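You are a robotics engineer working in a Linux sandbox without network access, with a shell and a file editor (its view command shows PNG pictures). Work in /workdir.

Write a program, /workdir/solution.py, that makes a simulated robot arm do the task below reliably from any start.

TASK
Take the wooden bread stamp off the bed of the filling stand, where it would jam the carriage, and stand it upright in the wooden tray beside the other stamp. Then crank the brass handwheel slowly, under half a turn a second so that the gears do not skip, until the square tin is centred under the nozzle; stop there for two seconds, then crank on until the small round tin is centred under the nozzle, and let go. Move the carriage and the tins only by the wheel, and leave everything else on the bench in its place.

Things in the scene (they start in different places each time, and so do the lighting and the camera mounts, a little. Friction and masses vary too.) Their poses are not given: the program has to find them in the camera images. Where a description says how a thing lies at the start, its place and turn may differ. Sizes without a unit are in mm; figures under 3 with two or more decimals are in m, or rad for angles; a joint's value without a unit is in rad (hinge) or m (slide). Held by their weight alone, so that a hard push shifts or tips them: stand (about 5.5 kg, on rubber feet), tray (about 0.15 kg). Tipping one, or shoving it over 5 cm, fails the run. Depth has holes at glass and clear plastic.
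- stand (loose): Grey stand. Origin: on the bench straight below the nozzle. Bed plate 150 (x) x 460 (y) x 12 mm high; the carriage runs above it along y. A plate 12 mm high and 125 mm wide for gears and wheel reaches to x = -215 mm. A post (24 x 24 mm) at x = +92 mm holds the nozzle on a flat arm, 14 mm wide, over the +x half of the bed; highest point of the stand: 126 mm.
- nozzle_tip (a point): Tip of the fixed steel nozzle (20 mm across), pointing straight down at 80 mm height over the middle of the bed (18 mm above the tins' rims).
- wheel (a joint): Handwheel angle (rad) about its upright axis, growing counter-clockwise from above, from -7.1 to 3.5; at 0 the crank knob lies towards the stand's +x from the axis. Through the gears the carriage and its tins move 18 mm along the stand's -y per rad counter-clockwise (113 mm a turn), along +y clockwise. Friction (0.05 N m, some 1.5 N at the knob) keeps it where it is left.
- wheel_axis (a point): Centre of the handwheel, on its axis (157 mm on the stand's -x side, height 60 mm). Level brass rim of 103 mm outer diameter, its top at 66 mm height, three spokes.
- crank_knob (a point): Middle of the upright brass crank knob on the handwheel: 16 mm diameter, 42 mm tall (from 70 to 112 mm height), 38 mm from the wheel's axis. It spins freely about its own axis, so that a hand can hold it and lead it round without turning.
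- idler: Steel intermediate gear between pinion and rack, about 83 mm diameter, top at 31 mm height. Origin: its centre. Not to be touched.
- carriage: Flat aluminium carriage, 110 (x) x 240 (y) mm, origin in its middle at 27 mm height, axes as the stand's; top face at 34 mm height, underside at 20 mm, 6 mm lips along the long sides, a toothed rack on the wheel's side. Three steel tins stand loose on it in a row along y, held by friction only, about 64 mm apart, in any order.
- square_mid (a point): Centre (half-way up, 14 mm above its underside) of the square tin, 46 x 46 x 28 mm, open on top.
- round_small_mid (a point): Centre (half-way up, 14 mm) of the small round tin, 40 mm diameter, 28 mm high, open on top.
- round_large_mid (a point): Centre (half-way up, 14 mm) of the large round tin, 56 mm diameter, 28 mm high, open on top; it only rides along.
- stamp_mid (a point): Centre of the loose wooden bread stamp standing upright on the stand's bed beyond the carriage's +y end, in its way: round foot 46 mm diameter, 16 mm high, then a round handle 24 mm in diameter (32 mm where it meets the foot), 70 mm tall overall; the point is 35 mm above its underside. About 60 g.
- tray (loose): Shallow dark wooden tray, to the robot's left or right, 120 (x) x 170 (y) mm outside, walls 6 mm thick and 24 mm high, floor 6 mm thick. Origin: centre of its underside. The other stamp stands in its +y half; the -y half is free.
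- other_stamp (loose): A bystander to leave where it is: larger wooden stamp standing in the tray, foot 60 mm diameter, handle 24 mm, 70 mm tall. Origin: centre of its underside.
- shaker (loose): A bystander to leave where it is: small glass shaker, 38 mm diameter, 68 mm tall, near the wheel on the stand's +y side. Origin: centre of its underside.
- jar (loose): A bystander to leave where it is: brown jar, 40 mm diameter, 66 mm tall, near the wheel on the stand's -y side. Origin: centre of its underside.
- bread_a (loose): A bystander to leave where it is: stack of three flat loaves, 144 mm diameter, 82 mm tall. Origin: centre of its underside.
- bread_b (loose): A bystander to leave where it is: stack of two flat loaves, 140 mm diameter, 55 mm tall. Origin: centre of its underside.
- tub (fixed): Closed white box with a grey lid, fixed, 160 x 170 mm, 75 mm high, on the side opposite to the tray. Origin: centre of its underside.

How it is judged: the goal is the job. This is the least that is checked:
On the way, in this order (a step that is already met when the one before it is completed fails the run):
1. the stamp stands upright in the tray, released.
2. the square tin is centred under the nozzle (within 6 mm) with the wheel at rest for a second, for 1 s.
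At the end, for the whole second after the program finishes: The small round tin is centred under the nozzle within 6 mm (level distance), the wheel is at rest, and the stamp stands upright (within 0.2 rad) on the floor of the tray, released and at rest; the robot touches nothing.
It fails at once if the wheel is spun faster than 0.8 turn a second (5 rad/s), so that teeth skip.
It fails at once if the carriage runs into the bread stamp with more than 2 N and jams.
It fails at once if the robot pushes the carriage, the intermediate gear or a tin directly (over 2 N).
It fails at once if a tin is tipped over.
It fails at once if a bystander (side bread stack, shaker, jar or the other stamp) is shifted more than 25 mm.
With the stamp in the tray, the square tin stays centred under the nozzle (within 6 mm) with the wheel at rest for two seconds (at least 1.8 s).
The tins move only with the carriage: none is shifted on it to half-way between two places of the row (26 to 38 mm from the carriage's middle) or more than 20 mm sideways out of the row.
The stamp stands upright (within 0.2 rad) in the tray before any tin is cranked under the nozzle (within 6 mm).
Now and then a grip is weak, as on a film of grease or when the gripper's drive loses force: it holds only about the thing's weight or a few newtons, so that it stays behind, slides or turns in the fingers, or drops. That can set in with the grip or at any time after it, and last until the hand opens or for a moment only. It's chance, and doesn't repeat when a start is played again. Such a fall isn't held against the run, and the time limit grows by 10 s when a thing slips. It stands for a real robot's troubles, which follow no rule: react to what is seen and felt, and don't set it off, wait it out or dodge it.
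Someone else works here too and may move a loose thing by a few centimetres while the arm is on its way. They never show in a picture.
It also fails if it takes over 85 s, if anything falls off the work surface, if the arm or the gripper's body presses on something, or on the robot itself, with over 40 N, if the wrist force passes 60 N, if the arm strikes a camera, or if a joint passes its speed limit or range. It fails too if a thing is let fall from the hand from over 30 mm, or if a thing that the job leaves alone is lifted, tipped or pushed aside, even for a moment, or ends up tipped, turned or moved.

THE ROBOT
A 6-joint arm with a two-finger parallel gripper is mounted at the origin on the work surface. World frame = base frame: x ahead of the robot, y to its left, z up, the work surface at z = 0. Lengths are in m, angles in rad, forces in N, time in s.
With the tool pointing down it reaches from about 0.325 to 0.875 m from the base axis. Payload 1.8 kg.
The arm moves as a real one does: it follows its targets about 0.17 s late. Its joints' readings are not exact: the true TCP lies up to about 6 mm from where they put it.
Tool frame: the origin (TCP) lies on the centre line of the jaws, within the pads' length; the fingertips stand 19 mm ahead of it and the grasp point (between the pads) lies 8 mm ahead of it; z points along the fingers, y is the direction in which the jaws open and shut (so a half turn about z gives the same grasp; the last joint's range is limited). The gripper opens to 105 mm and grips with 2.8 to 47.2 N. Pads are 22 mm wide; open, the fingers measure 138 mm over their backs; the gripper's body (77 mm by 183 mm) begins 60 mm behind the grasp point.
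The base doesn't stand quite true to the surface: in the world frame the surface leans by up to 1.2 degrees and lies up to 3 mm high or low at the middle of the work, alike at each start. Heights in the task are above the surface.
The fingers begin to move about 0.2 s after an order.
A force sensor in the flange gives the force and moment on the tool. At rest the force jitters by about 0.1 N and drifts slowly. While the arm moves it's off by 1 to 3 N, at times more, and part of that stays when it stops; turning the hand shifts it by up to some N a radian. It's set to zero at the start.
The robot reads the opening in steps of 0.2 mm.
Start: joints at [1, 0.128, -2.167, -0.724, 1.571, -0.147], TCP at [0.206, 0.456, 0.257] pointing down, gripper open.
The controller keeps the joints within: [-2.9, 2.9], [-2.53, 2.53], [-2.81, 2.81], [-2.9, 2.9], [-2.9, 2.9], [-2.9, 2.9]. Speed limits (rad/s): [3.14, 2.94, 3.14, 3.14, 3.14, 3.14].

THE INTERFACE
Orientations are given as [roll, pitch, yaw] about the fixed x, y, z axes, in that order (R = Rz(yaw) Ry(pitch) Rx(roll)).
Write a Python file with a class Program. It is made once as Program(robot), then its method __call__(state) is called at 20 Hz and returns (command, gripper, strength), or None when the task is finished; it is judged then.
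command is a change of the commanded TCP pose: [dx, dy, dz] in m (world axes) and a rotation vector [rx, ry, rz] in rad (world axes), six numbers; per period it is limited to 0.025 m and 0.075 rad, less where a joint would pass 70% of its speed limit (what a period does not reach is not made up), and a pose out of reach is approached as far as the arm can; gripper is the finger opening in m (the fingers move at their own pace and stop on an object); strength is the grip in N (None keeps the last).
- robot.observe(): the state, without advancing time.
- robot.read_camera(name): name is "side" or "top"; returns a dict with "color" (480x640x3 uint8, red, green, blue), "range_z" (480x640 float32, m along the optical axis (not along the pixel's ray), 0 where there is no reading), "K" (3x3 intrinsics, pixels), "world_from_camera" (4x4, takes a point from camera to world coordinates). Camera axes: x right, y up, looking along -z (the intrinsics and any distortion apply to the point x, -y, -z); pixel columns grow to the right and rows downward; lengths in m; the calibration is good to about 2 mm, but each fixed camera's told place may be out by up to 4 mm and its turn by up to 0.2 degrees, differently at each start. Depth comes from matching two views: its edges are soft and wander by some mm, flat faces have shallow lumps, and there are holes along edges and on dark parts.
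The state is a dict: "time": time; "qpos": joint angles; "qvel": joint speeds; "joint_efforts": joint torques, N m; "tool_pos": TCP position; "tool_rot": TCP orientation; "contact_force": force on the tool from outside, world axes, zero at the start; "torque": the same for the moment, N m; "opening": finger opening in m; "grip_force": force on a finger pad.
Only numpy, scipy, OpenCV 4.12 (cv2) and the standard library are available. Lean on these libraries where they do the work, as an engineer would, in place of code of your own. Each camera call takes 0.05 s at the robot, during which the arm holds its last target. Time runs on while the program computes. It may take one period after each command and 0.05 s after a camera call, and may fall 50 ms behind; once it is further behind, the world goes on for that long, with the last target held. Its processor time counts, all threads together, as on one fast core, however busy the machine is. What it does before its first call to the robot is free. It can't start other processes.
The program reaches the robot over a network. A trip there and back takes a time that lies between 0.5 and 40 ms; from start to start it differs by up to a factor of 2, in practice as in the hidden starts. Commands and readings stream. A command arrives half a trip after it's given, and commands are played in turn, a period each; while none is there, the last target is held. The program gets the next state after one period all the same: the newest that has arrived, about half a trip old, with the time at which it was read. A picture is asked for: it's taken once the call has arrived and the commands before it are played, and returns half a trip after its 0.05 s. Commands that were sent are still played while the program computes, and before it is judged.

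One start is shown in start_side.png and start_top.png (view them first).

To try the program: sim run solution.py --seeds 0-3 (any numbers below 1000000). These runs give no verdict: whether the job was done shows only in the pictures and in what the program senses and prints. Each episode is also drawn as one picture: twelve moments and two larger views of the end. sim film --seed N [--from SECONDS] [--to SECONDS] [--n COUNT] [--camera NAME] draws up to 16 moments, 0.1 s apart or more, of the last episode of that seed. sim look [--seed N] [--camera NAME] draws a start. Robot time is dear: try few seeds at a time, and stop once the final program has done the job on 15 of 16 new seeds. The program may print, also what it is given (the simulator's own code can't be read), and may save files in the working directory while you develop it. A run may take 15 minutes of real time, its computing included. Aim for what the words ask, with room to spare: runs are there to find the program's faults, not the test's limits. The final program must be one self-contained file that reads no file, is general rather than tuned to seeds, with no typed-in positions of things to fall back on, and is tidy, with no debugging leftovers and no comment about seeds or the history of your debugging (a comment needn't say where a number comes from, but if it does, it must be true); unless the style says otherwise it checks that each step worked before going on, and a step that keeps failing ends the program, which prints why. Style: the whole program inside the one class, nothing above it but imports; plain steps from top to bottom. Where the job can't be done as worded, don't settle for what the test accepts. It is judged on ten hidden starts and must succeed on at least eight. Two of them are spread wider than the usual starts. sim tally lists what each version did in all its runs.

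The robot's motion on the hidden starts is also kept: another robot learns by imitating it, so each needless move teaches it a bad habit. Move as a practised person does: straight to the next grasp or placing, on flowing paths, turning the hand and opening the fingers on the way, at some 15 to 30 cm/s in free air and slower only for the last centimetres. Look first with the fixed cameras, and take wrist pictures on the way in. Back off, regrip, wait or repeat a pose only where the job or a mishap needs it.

View /workdir/start_side.png

View /workdir/start_top.png

```bash
cd /workdir; ls -la; sim --help; sim run --help; sim look --help; sim film --help; nproc; python3 -c "import matplotlib; print(matplotlib.__version__)"
```

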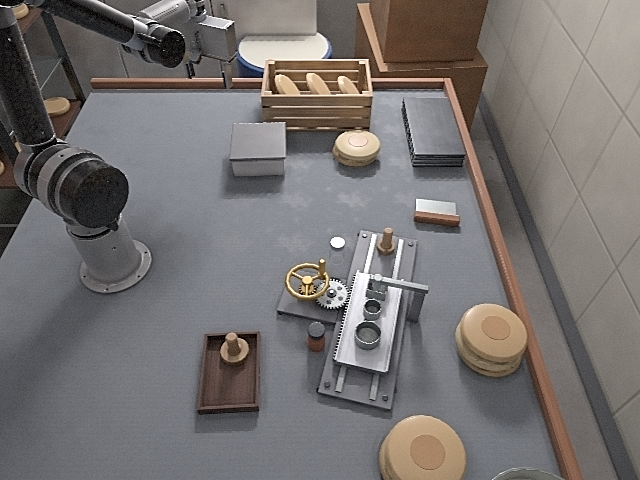

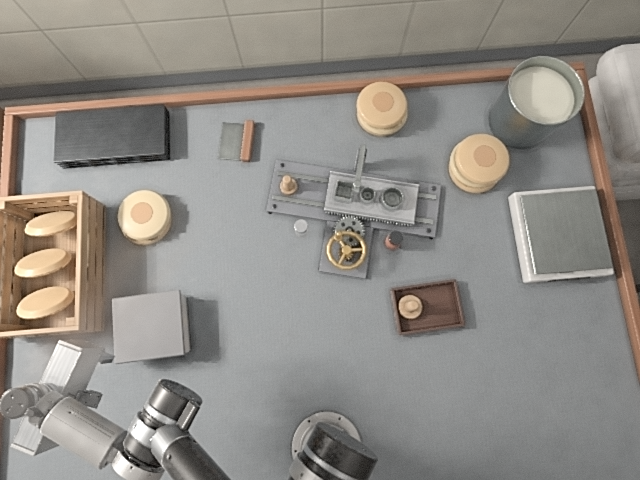

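```text
total 904
drwxr-xr-x  3 agent agent   4096 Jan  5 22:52 .
drwxr-xr-x 23 root  root    4096 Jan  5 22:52 ..
drwxr-xr-x  2 agent agent   4096 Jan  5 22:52 pics
-rw-r--r--  1 agent agent 485402 Jan  1  1970 start_side.png
-rw-r--r--  1 agent agent 423904 Jan  1  1970 start_top.png
usage: sim [-h] {run,look,film,tally} ...

positional arguments:
  {run,look,film,tally}

options:
  -h, --help            show this help message and exit
usage: sim run [-h] [--seeds SEEDS] [--film] program

positional arguments:
  program

options:
  -h, --help     show this help message and exit
  --seeds SEEDS
  --film
usage: sim look [-h] [--seed SEED] [--camera CAMERA]

options:
  -h, --help       show this help message and exit
  --seed SEED
  --camera CAMERA
usage: sim film [-h] [--seed SEED] [--from START] [--to STOP] [--n N]
                [--camera CAMERA]

options:
  -h, --help       show this help message and exit
  --seed SEED
  --from START
  --to STOP
  --n N
  --camera CAMERA
4
Traceback (most recent call last):
  File "<string>", line 1, in <module>
    import matplotlib; print(matplotlib.__version__)
    ^^^^^^^^^^^^^^^^^
ModuleNotFoundError: No module named 'matplotlib'
```

```bash
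cd /workdir; mkdir -p data; cat > grab.py <<'E'
import numpy as np, pickle, time, os
class Program:
    def __init__(s, robot): s.r=robot
    def __call__(s, st):
        d={'state':st}
        for n in ('top','side'):
            d[n]=[s.r.read_camera(n) for _ in range(3)]
        i=len(os.listdir('data'))
        f='data/%d.pkl'%time.time_ns()
        pickle.dump(d,open(f,'wb')); print(f, st)
        return None
E
time sim run grab.py --seeds 0-7; ls -la data pics; sim tally
```

```text
seed 0: ran (1.62 s)
  peaks (forces smoothed over 0.04 s; joint_speed as a share of its limit): {'wrist_N': 0.01, 'joint_speed': 0.0}
  printed:
    data/1799215433244495257.pkl {'time': 0.0, 'qpos': array([ 1.00028725,  0.12879686, -2.16786547, -0.72373629,  1.57080432,
           -0.14673895]), 'qvel': array([ 1.79027687e-03, -1.10276243e-03, -3.55787585e-03, -2.69151799e-03,
           -3.49794579e-03,  1.78471647e-05]), 'joint_efforts': array([-2.13643868e-02, -2.53709348e+01,  1.92525739e+01, -3.33688078e+00,
           -1.75586820e-02,  1.97605098e-02]), 'tool_pos': array([0.20532191, 0.45533015, 0.25659849]), 'tool_rot': array([-3.14127336e+00,  2.10565265e-03,  1.14702653e+00]), 'contact_force': array([0., 0., 0.]), 'torque': array([-6.93017145e-05, -9.75097264e-04,  5.89846476e-04]), 'grip_force': 0.0, 'opening': 0.105324}
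seed 1: ran (1.63 s)
  peaks (forces smoothed over 0.04 s; joint_speed as a share of its limit): {'wrist_N': 0.01, 'joint_speed': 0.0}
  printed:
    data/1799215433230501448.pkl {'time': 0.0, 'qpos': array([ 1.0003052 ,  0.12881331, -2.1678905 , -0.72375416,  1.57080939,
           -0.14669147]), 'qvel': array([-0.00073572,  0.00067789, -0.00301913, -0.00132328,  0.0035311 ,
            0.00320507]), 'joint_efforts': array([-1.06559238e-02, -2.54356888e+01,  1.92770144e+01, -3.32954732e+00,
            3.70092622e-02,  4.59933154e-02]), 'tool_pos': array([0.20530906, 0.45532841, 0.2565829 ]), 'tool_rot': array([-3.14126499e+00,  2.12828908e-03,  1.14699700e+00]), 'contact_force': array([0., 0., 0.]), 'torque': array([0.01130193, 0.00753419, 0.00425869]), 'grip_force': 0.0, 'opening': 0.105324}
seed 2: ran (1.62 s)
  peaks (forces smoothed over 0.04 s; joint_speed as a share of its limit): {'wrist_N': 0.01, 'joint_speed': 0.0}
  printed:
    data/1799215433270282235.pkl {'time': 0.0, 'qpos': array([ 1.00032936,  0.12881392, -2.16787896, -0.72373797,  1.57078986,
           -0.14667707]), 'qvel': array([-0.00119123, -0.00160273,  0.00242299,  0.00014668,  0.00176116,
           -0.00266807]), 'joint_efforts': array([-2.11869899e-02, -2.54792171e+01,  1.92506441e+01, -3.33786521e+00,
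           -1.30779218e-02, -3.55628090e-02]), 'tool_pos': array([0.20530213, 0.45533257, 0.25658442]), 'tool_rot': array([-3.14128357e+00,  2.13635463e-03,  1.14700677e+00]), 'contact_force': array([0., 0., 0.]), 'torque': array([-0.0001735 ,  0.00164192,  0.00123816]), 'grip_force': 0.0, 'opening': 0.105324}
seed 3: ran (1.62 s)
  peaks (forces smoothed over 0.04 s; joint_speed as a share of its limit): {'wrist_N': 0.01, 'joint_speed': 0.0}
  printed:
    data/1799215433281902355.pkl {'time': 0.0, 'qpos': array([ 1.00031195,  0.12881069, -2.16789689, -0.72374001,  1.57083355,
           -0.14670093]), 'qvel': array([-0.00179279,  0.00185906,  0.00049988,  0.0008738 , -0.00117379,
           -0.00181027]), 'joint_efforts': array([-6.25172995e-02, -2.55523491e+01,  1.92395192e+01, -3.28246451e+00,
            1.02244746e-02, -7.07348064e-03]), 'tool_pos': array([0.20529908, 0.45532785, 0.25657848]), 'tool_rot': array([-3.14123845e+00,  2.14248392e-03,  1.14701322e+00]), 'contact_force': array([0., 0., 0.]), 'torque': array([-0.00889738,  0.00139358,  0.0067827 ]), 'grip_force': 0.0, 'opening': 0.105324}
seed 4: ran (1.62 s)
  peaks (forces smoothed over 0.04 s; joint_speed as a share of its limit): {'wrist_N': 0.01, 'joint_speed': 0.0}
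  printed:
    data/1799215439409241339.pkl {'time': 0.0, 'qpos': array([ 1.00030943,  0.12881407, -2.16788403, -0.72372561,  1.57081313,
           -0.14670215]), 'qvel': array([-0.00043556,  0.00089895, -0.00093886, -0.00280175, -0.00213813,
            0.00088675]), 'joint_efforts': array([ -0.02979887, -25.51753152,  19.23929806,  -3.31828255,
            -0.05724003,  -0.02701438]), 'tool_pos': array([0.2053049 , 0.45532715, 0.25657959]), 'tool_rot': array([-3.14125793e+00,  2.15031945e-03,  1.14701192e+00]), 'contact_force': array([0., 0., 0.]), 'torque': array([ 0.00157833, -0.002952  ,  0.01381389]), 'grip_force': 0.0, 'opening': 0.105324}
seed 5: ran (1.62 s)
  peaks (forces smoothed over 0.04 s; joint_speed as a share of its limit): {'wrist_N': 0.01, 'joint_speed': 0.0}
  printed:
    data/1799215439410704279.pkl {'time': 0.0, 'qpos': array([ 1.0003133 ,  0.12879503, -2.16788869, -0.72376738,  1.57081654,
           -0.14672471]), 'qvel': array([ 9.56238542e-04,  3.88904614e-03, -1.68070988e-03, -4.43150176e-03,
            6.73609745e-04, -3.95855551e-05]), 'joint_efforts': array([-2.49143691e-02, -2.56080367e+01,  1.91898373e+01, -3.29552239e+00,
           -7.04936550e-02,  2.29980132e-02]), 'tool_pos': array([0.2053062 , 0.45533397, 0.25659542]), 'tool_rot': array([-3.14126271e+00,  2.09428393e-03,  1.14703833e+00]), 'contact_force': array([0., 0., 0.]), 'torque': array([-0.01329436, -0.00467577, -0.00113419]), 'grip_force': 0.0, 'opening': 0.105324}
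seed 6: ran (1.62 s)
  peaks (forces smoothed over 0.04 s; joint_speed as a share of its limit): {'wrist_N': 0.01, 'joint_speed': 0.0}
  printed:
    data/1799215439394871020.pkl {'time': 0.0, 'qpos': array([ 1.00028563,  0.12879208, -2.16788934, -0.72374771,  1.57078389,
           -0.14668017]), 'qvel': array([-0.00201102,  0.0031833 ,  0.00036923, -0.00309017, -0.00162242,
            0.00115926]), 'joint_efforts': array([-4.51542327e-02, -2.55227435e+01,  1.92473769e+01, -3.27200628e+00,
            3.41815809e-02,  2.20892871e-02]), 'tool_pos': array([0.205322  , 0.45532137, 0.25659259]), 'tool_rot': array([-3.14129256e+00,  2.11625681e-03,  1.14696613e+00]), 'contact_force': array([0., 0., 0.]), 'torque': array([ 0.00164433, -0.0088968 ,  0.00613467]), 'grip_force': 0.0, 'opening': 0.105324}
seed 7: ran (1.62 s)
  peaks (forces smoothed over 0.04 s; joint_speed as a share of its limit): {'wrist_N': 0.01, 'joint_speed': 0.0}
  printed:
    data/1799215439848747573.pkl {'time': 0.0, 'qpos': array([ 1.00029221,  0.12881468, -2.16789317, -0.72377427,  1.57081328,
           -0.1467189 ]), 'qvel': array([-0.00149294,  0.00017195,  0.00029313, -0.00084229,  0.00257668,
           -0.00209361]), 'joint_efforts': array([ -0.0310811 , -25.46706836,  19.20735198,  -3.22491275,
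            -0.05091566,  -0.06866564]), 'tool_pos': array([0.20531587, 0.45532855, 0.25658513]), 'tool_rot': array([-3.14126344e+00,  2.11180331e-03,  1.14701144e+00]), 'contact_force': array([0., 0., 0.]), 'torque': array([ 0.01048421, -0.00365435, -0.00968011]), 'grip_force': 0.0, 'opening': 0.105324}
8 run
data:
total 100840
drwxr-xr-x 2 agent agent     4096 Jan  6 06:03 .
drwxr-xr-x 4 agent agent     4096 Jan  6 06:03 ..
-rw-r--r-- 1 agent agent 12905463 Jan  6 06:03 1799215433230501448.pkl
-rw-r--r-- 1 agent agent 12905463 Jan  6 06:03 1799215433244495257.pkl
-rw-r--r-- 1 agent agent 12905463 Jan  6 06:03 1799215433270282235.pkl
-rw-r--r-- 1 agent agent 12905463 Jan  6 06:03 1799215433281902355.pkl
-rw-r--r-- 1 agent agent 12905463 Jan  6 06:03 1799215439394871020.pkl
-rw-r--r-- 1 agent agent 12905463 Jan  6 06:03 1799215439409241339.pkl
-rw-r--r-- 1 agent agent 12905463 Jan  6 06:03 1799215439410704279.pkl
-rw-r--r-- 1 agent agent 12905463 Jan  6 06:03 1799215439848747573.pkl

pics:
total 8
drwxr-xr-x 2 agent agent 4096 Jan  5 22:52 .
drwxr-xr-x 4 agent agent 4096 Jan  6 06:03 ..
version 1, grab.py: 8 runs, on seeds 0-7; peak wrist force 0 N, highest fall 0 mm, largest shift of a thing to be left alone 0 mm
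The program as it stands hasn't run.

real	0m13.554s
user	0m0.035s
sys	0m0.014s
```

```bash
cd /workdir/data; mv 1799215433244495257.pkl s0.pkl; mv 1799215433230501448.pkl s1.pkl; mv 1799215433270282235.pkl s2.pkl; mv 1799215433281902355.pkl s3.pkl; mv 1799215439409241339.pkl s4.pkl; mv 1799215439410704279.pkl s5.pkl; mv 1799215439394871020.pkl s6.pkl; mv 1799215439848747573.pkl s7.pkl; cd ..
cat > v1.py <<'E'
import pickle,numpy as np,cv2
np.set_printoptions(precision=4,suppress=True)
T=[];S=[]
for i in range(8):
    d=pickle.load(open(f'data/s{i}.pkl','rb'))
    T.append(d['top'][0]['color']);S.append(d['side'][0]['color'])
    if i<2:
        for n in('top','side'):
            c=d[n];print(n,c[0].keys(),c[0]['K'],c[0]['world_from_camera'])
            m=(c[0]['range_z']>0)&(c[1]['range_z']>0)
            print(np.percentile(abs(c[0]['range_z']-c[1]['range_z'])[m],[50,90,99]), np.std(c[0]['color'].astype(float)-c[1]['color']))
for n,L in(('t',T),('s',S)):
    L.append(L[0]*0)
    cv2.imwrite(f'pics/all{n}.png',np.vstack([np.hstack(L[k*3:k*3+3]) for k in range(3)])[...,::-1])
E
python3 v1.py; ls pics
```

View /workdir/pics/allt.png

View /workdir/pics/alls.png

```text
top dict_keys(['color', 'range_z', 'K', 'world_from_camera']) [[464.1677   0.     319.7658]
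 [  0.     464.1677 240.695 ]
 [  0.       0.       1.    ]] [[-0.0241  0.9781 -0.2068  0.2671]
 [-0.9997 -0.0254 -0.0038 -0.026 ]
 [-0.0089  0.2067  0.9784  1.2003]
 [ 0.      0.      0.      1.    ]]
[0.0027 0.0081 0.0195] 2.6520570932429623
side dict_keys(['color', 'range_z', 'K', 'world_from_camera']) [[491.9814   0.     317.8056]
 [  0.     491.9814 240.4783]
 [  0.       0.       1.    ]] [[ 0.9995 -0.0261  0.0164  0.5245]
 [ 0.0305  0.7559 -0.654  -0.7628]
 [ 0.0047  0.6542  0.7563  0.9424]
 [ 0.      0.      0.      1.    ]]
[0.003  0.0114 0.0282] 4.641206871878089
top dict_keys(['color', 'range_z', 'K', 'world_from_camera']) [[464.1677   0.     319.7658]
 [  0.     464.1677 240.695 ]
 [  0.       0.       1.    ]] [[-0.0402  0.9759 -0.2144  0.2521]
 [-0.9991 -0.0425 -0.0062 -0.0163]
 [-0.0151  0.214   0.9767  1.2231]
 [ 0.      0.      0.      1.    ]]
[0.0028 0.0079 0.0176] 2.832066516714982
side dict_keys(['color', 'range_z', 'K', 'world_from_camera']) [[491.9814   0.     317.8056]
 [  0.     491.9814 240.4783]
 [  0.       0.       1.    ]] [[ 0.9998  0.0094  0.0182  0.5241]
 [ 0.0046  0.7629 -0.6465 -0.7484]
 [-0.02    0.6464  0.7627  0.9567]
 [ 0.      0.      0.      1.    ]]
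[0.0029 0.0097 0.0235] 4.284128835596633
alls.png
allt.png
```

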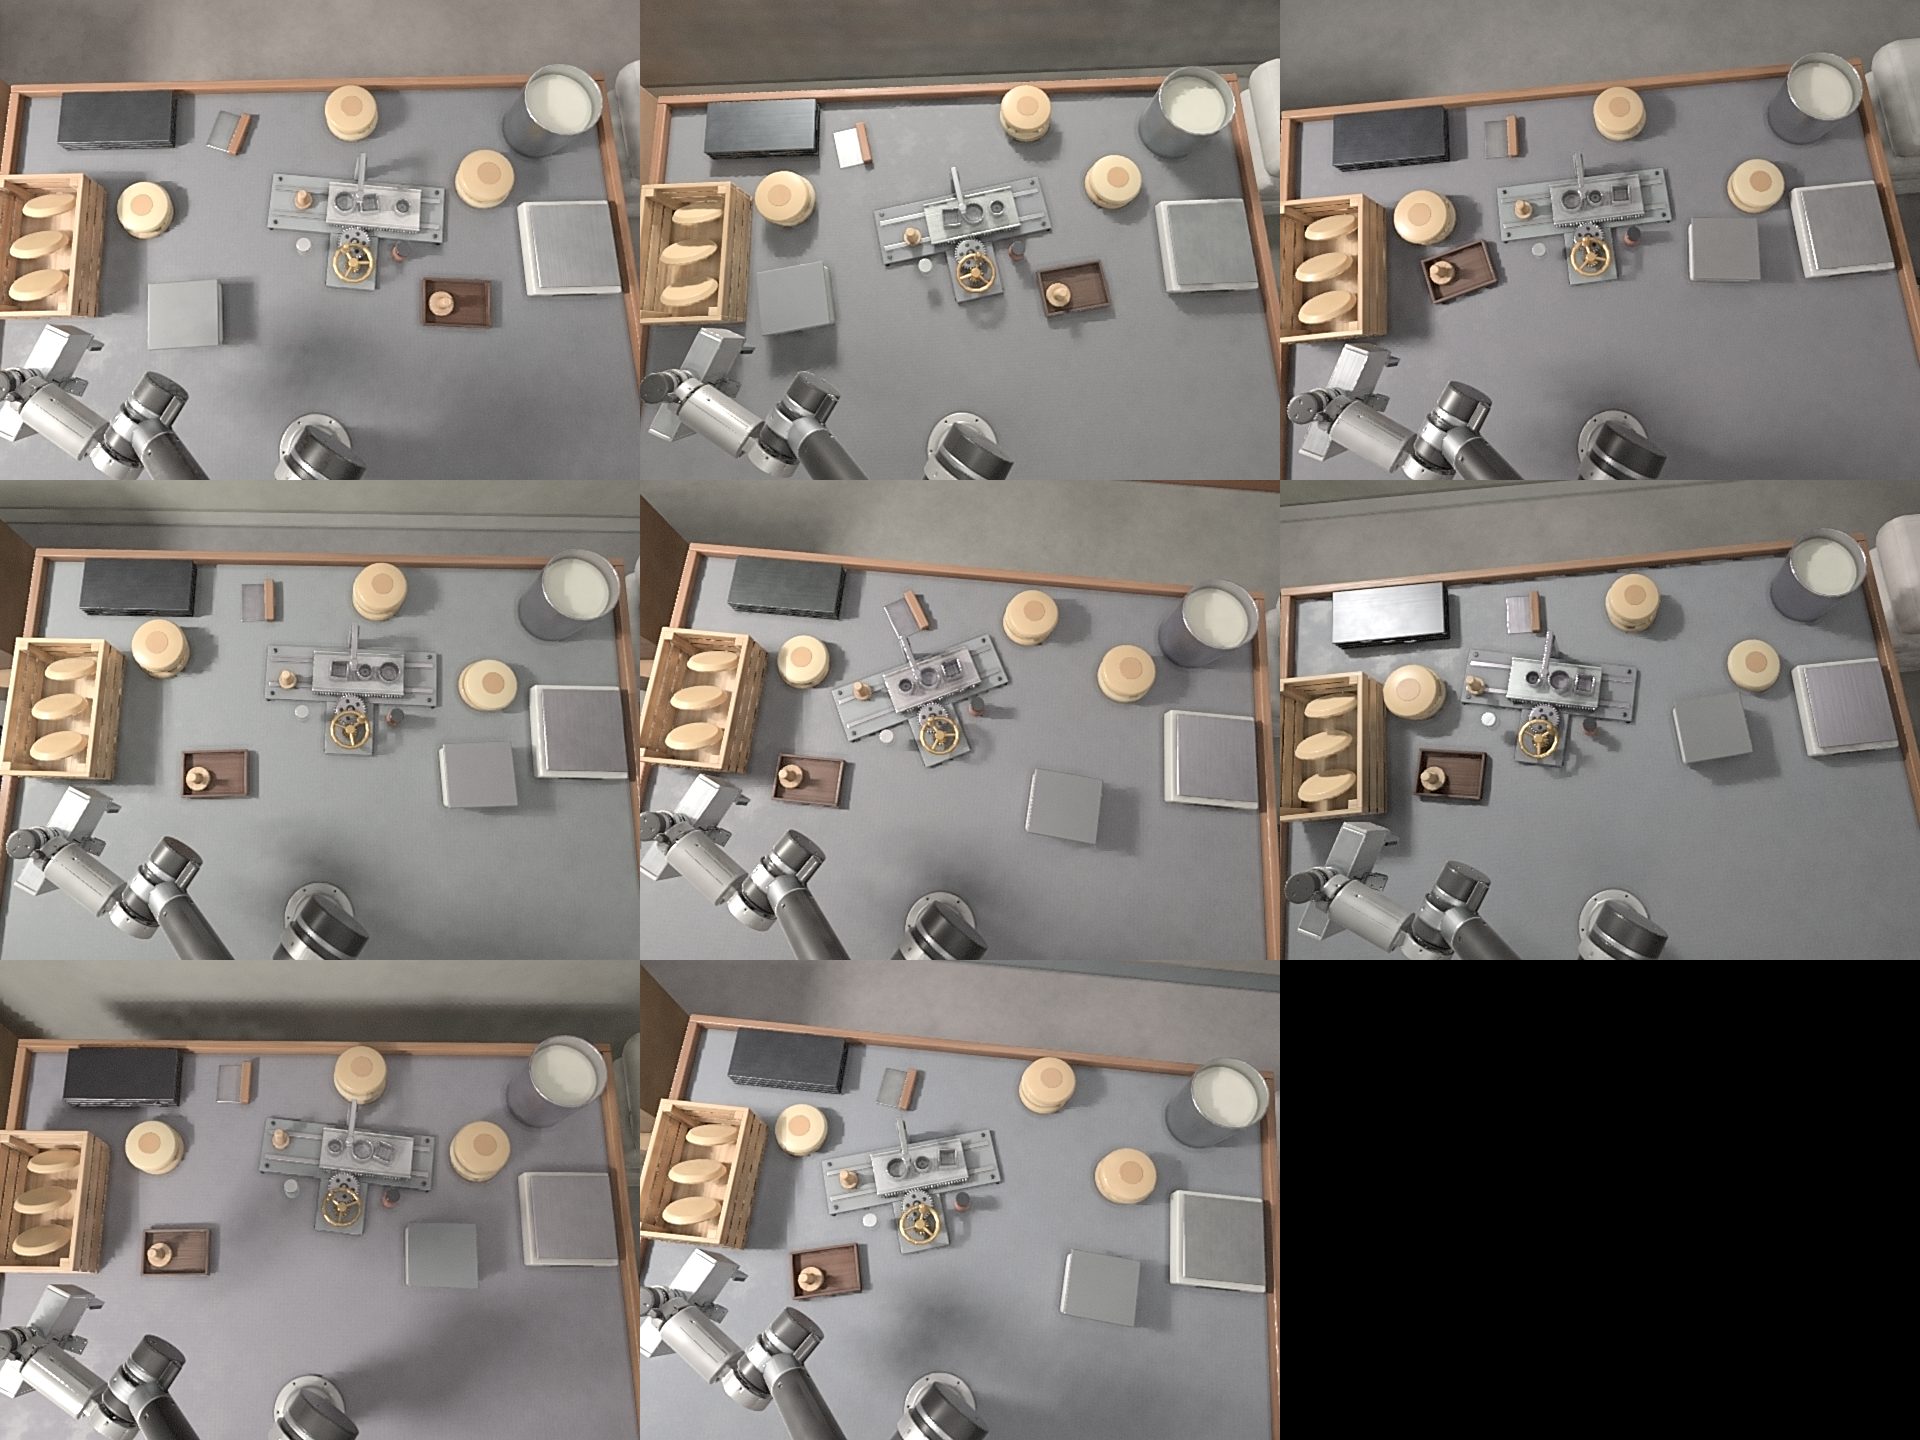

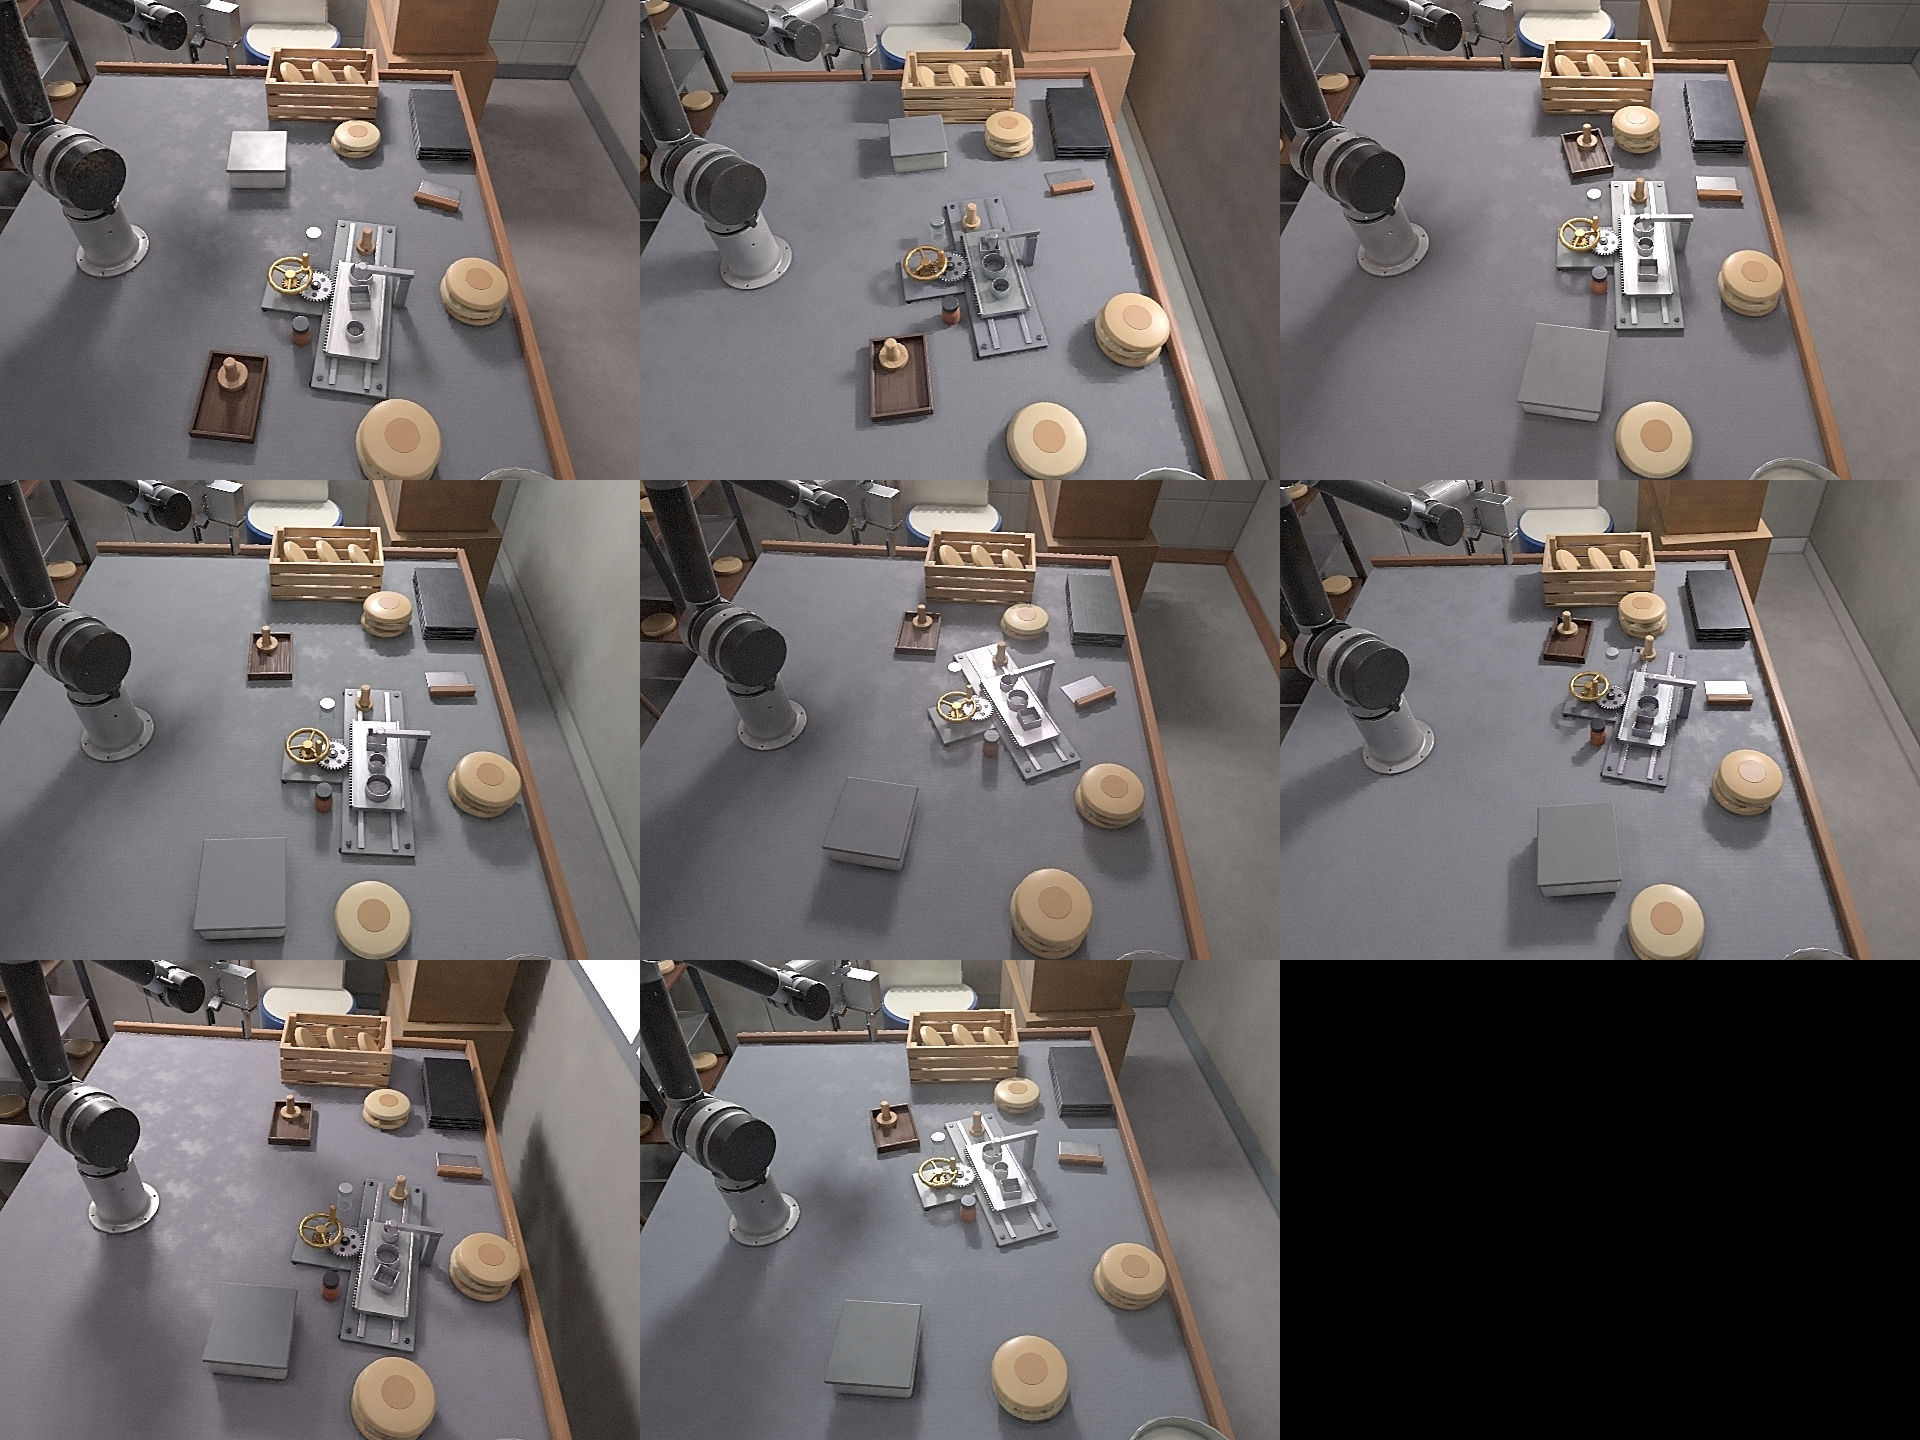

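```bash
cd /workdir; cat > util.py <<'E'
import pickle,numpy as np,cv2
np.set_printoptions(precision=4,suppress=True,linewidth=160)
def load(i): return pickle.load(open(f'data/s{i}.pkl','rb'))
def cloud(cs):
    Z=np.array([c['range_z'] for c in cs]);n=(Z>0).sum(0);z=np.where(n>0,Z.sum(0)/np.maximum(n,1),np.nan)
    K=cs[0]['K'];T=cs[0]['world_from_camera']
    v,u=np.mgrid[:480,:640]
    P=np.stack([(u-K[0,2])/K[0,0]*z,-(v-K[1,2])/K[1,1]*z,-z],-1)@T[:3,:3].T+T[:3,3]
    return P,np.mean([c['color'] for c in cs],0).astype(np.uint8)
def proj(c,P):
    T=c['world_from_camera'];K=c['K'];q=(P-T[:3,3])@T[:3,:3]
    return np.stack([K[0,2]+K[0,0]*q[...,0]/-q[...,2],K[1,2]+K[1,1]*q[...,1]/q[...,2]],-1)
def plane(P):
    p=P[::3,::3].reshape(-1,3);p=p[np.isfinite(p[:,2])];p=p[(p[:,0]>.15)&(p[:,0]<.85)&(abs(p[:,1])<.5)&(abs(p[:,2])<.03)]
    A=np.c_[p[:,:2],np.ones(len(p))];m=np.ones(len(p),bool)
    for t in(.01,.006,.004,.004,.004):
        k=np.linalg.lstsq(A[m],p[m,2],rcond=None)[0];m=abs(A@k-p[:,2])<t
    return k
E
cat > v2.py <<'E'
from util import *
rows=[];full=[]
for i in range(8):
    d=load(i);r=[]
    for n in('top','side'):
        P,col=cloud(d[n]);k=plane(P);print(i,n,k,k@[.55,0,1])
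        h=P[...,2]-P[...,0]*k[0]-P[...,1]*k[1]-k[2]
        hi=cv2.applyColorMap(np.clip(np.nan_to_num(h)/.12*255+10,0,255).astype(np.uint8),cv2.COLORMAP_TURBO);hi[np.isnan(h)]=0
        if i<2: full.append(cv2.applyColorMap(np.clip(np.nan_to_num(h)/.02*255+128,0,255).astype(np.uint8),cv2.COLORMAP_TURBO))
        u,v=proj(d[n][0],np.array([.6,-.03,0.03])).astype(int)
        for im in(col[...,::-1],hi): r.append(cv2.resize(im[v-95:v+95,u-115:u+115],None,fx=4,fy=4,interpolation=cv2.INTER_CUBIC))
    cv2.imwrite(f'pics/z{i}.png',np.vstack([np.hstack(r[:2]),np.hstack(r[2:])]))
cv2.imwrite('pics/full.png',np.vstack([np.hstack(full[:2]),np.hstack(full[2:])]))
E
python3 v2.py
```

View /workdir/pics/z0.png

View /workdir/pics/full.png

```text
0 top [-0.0022  0.0081  0.0047] 0.0035052286490019884
0 side [-0.0053  0.0086  0.0052] 0.002279952660694893
1 top [-0.0029  0.0101 -0.    ] -0.0015899732198112963
1 side [-0.0039  0.0062  0.0007] -0.0015060917473946854
2 top [ 0.0011  0.0068 -0.0023] -0.0016945771221346007
2 side [ 0.0015  0.0082 -0.0002] 0.0006598613359005686
3 top [-0.0017  0.0051 -0.0007] -0.0015993993449194442
3 side [-0.0016  0.0032 -0.0008] -0.0016095700179659714
4 top [-0.0038  0.0068  0.0019] -0.00023762351702867547
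4 side [-0.003   0.0093  0.0014] -0.0002548953576221775
5 top [-0.0016  0.0076  0.0004] -0.0005158831822118159
5 side [-0.0011  0.0091  0.0048] 0.004189778076386895
6 top [-0.0011  0.0033  0.0004] -0.00025267629745524004
6 side [0.0004 0.0065 0.0035] 0.0037047484059249697
7 top [ 0.0001  0.0064 -0.0029] -0.002893697488866619
7 side [-0.002   0.0067  0.0026] 0.0014874134240787239
```

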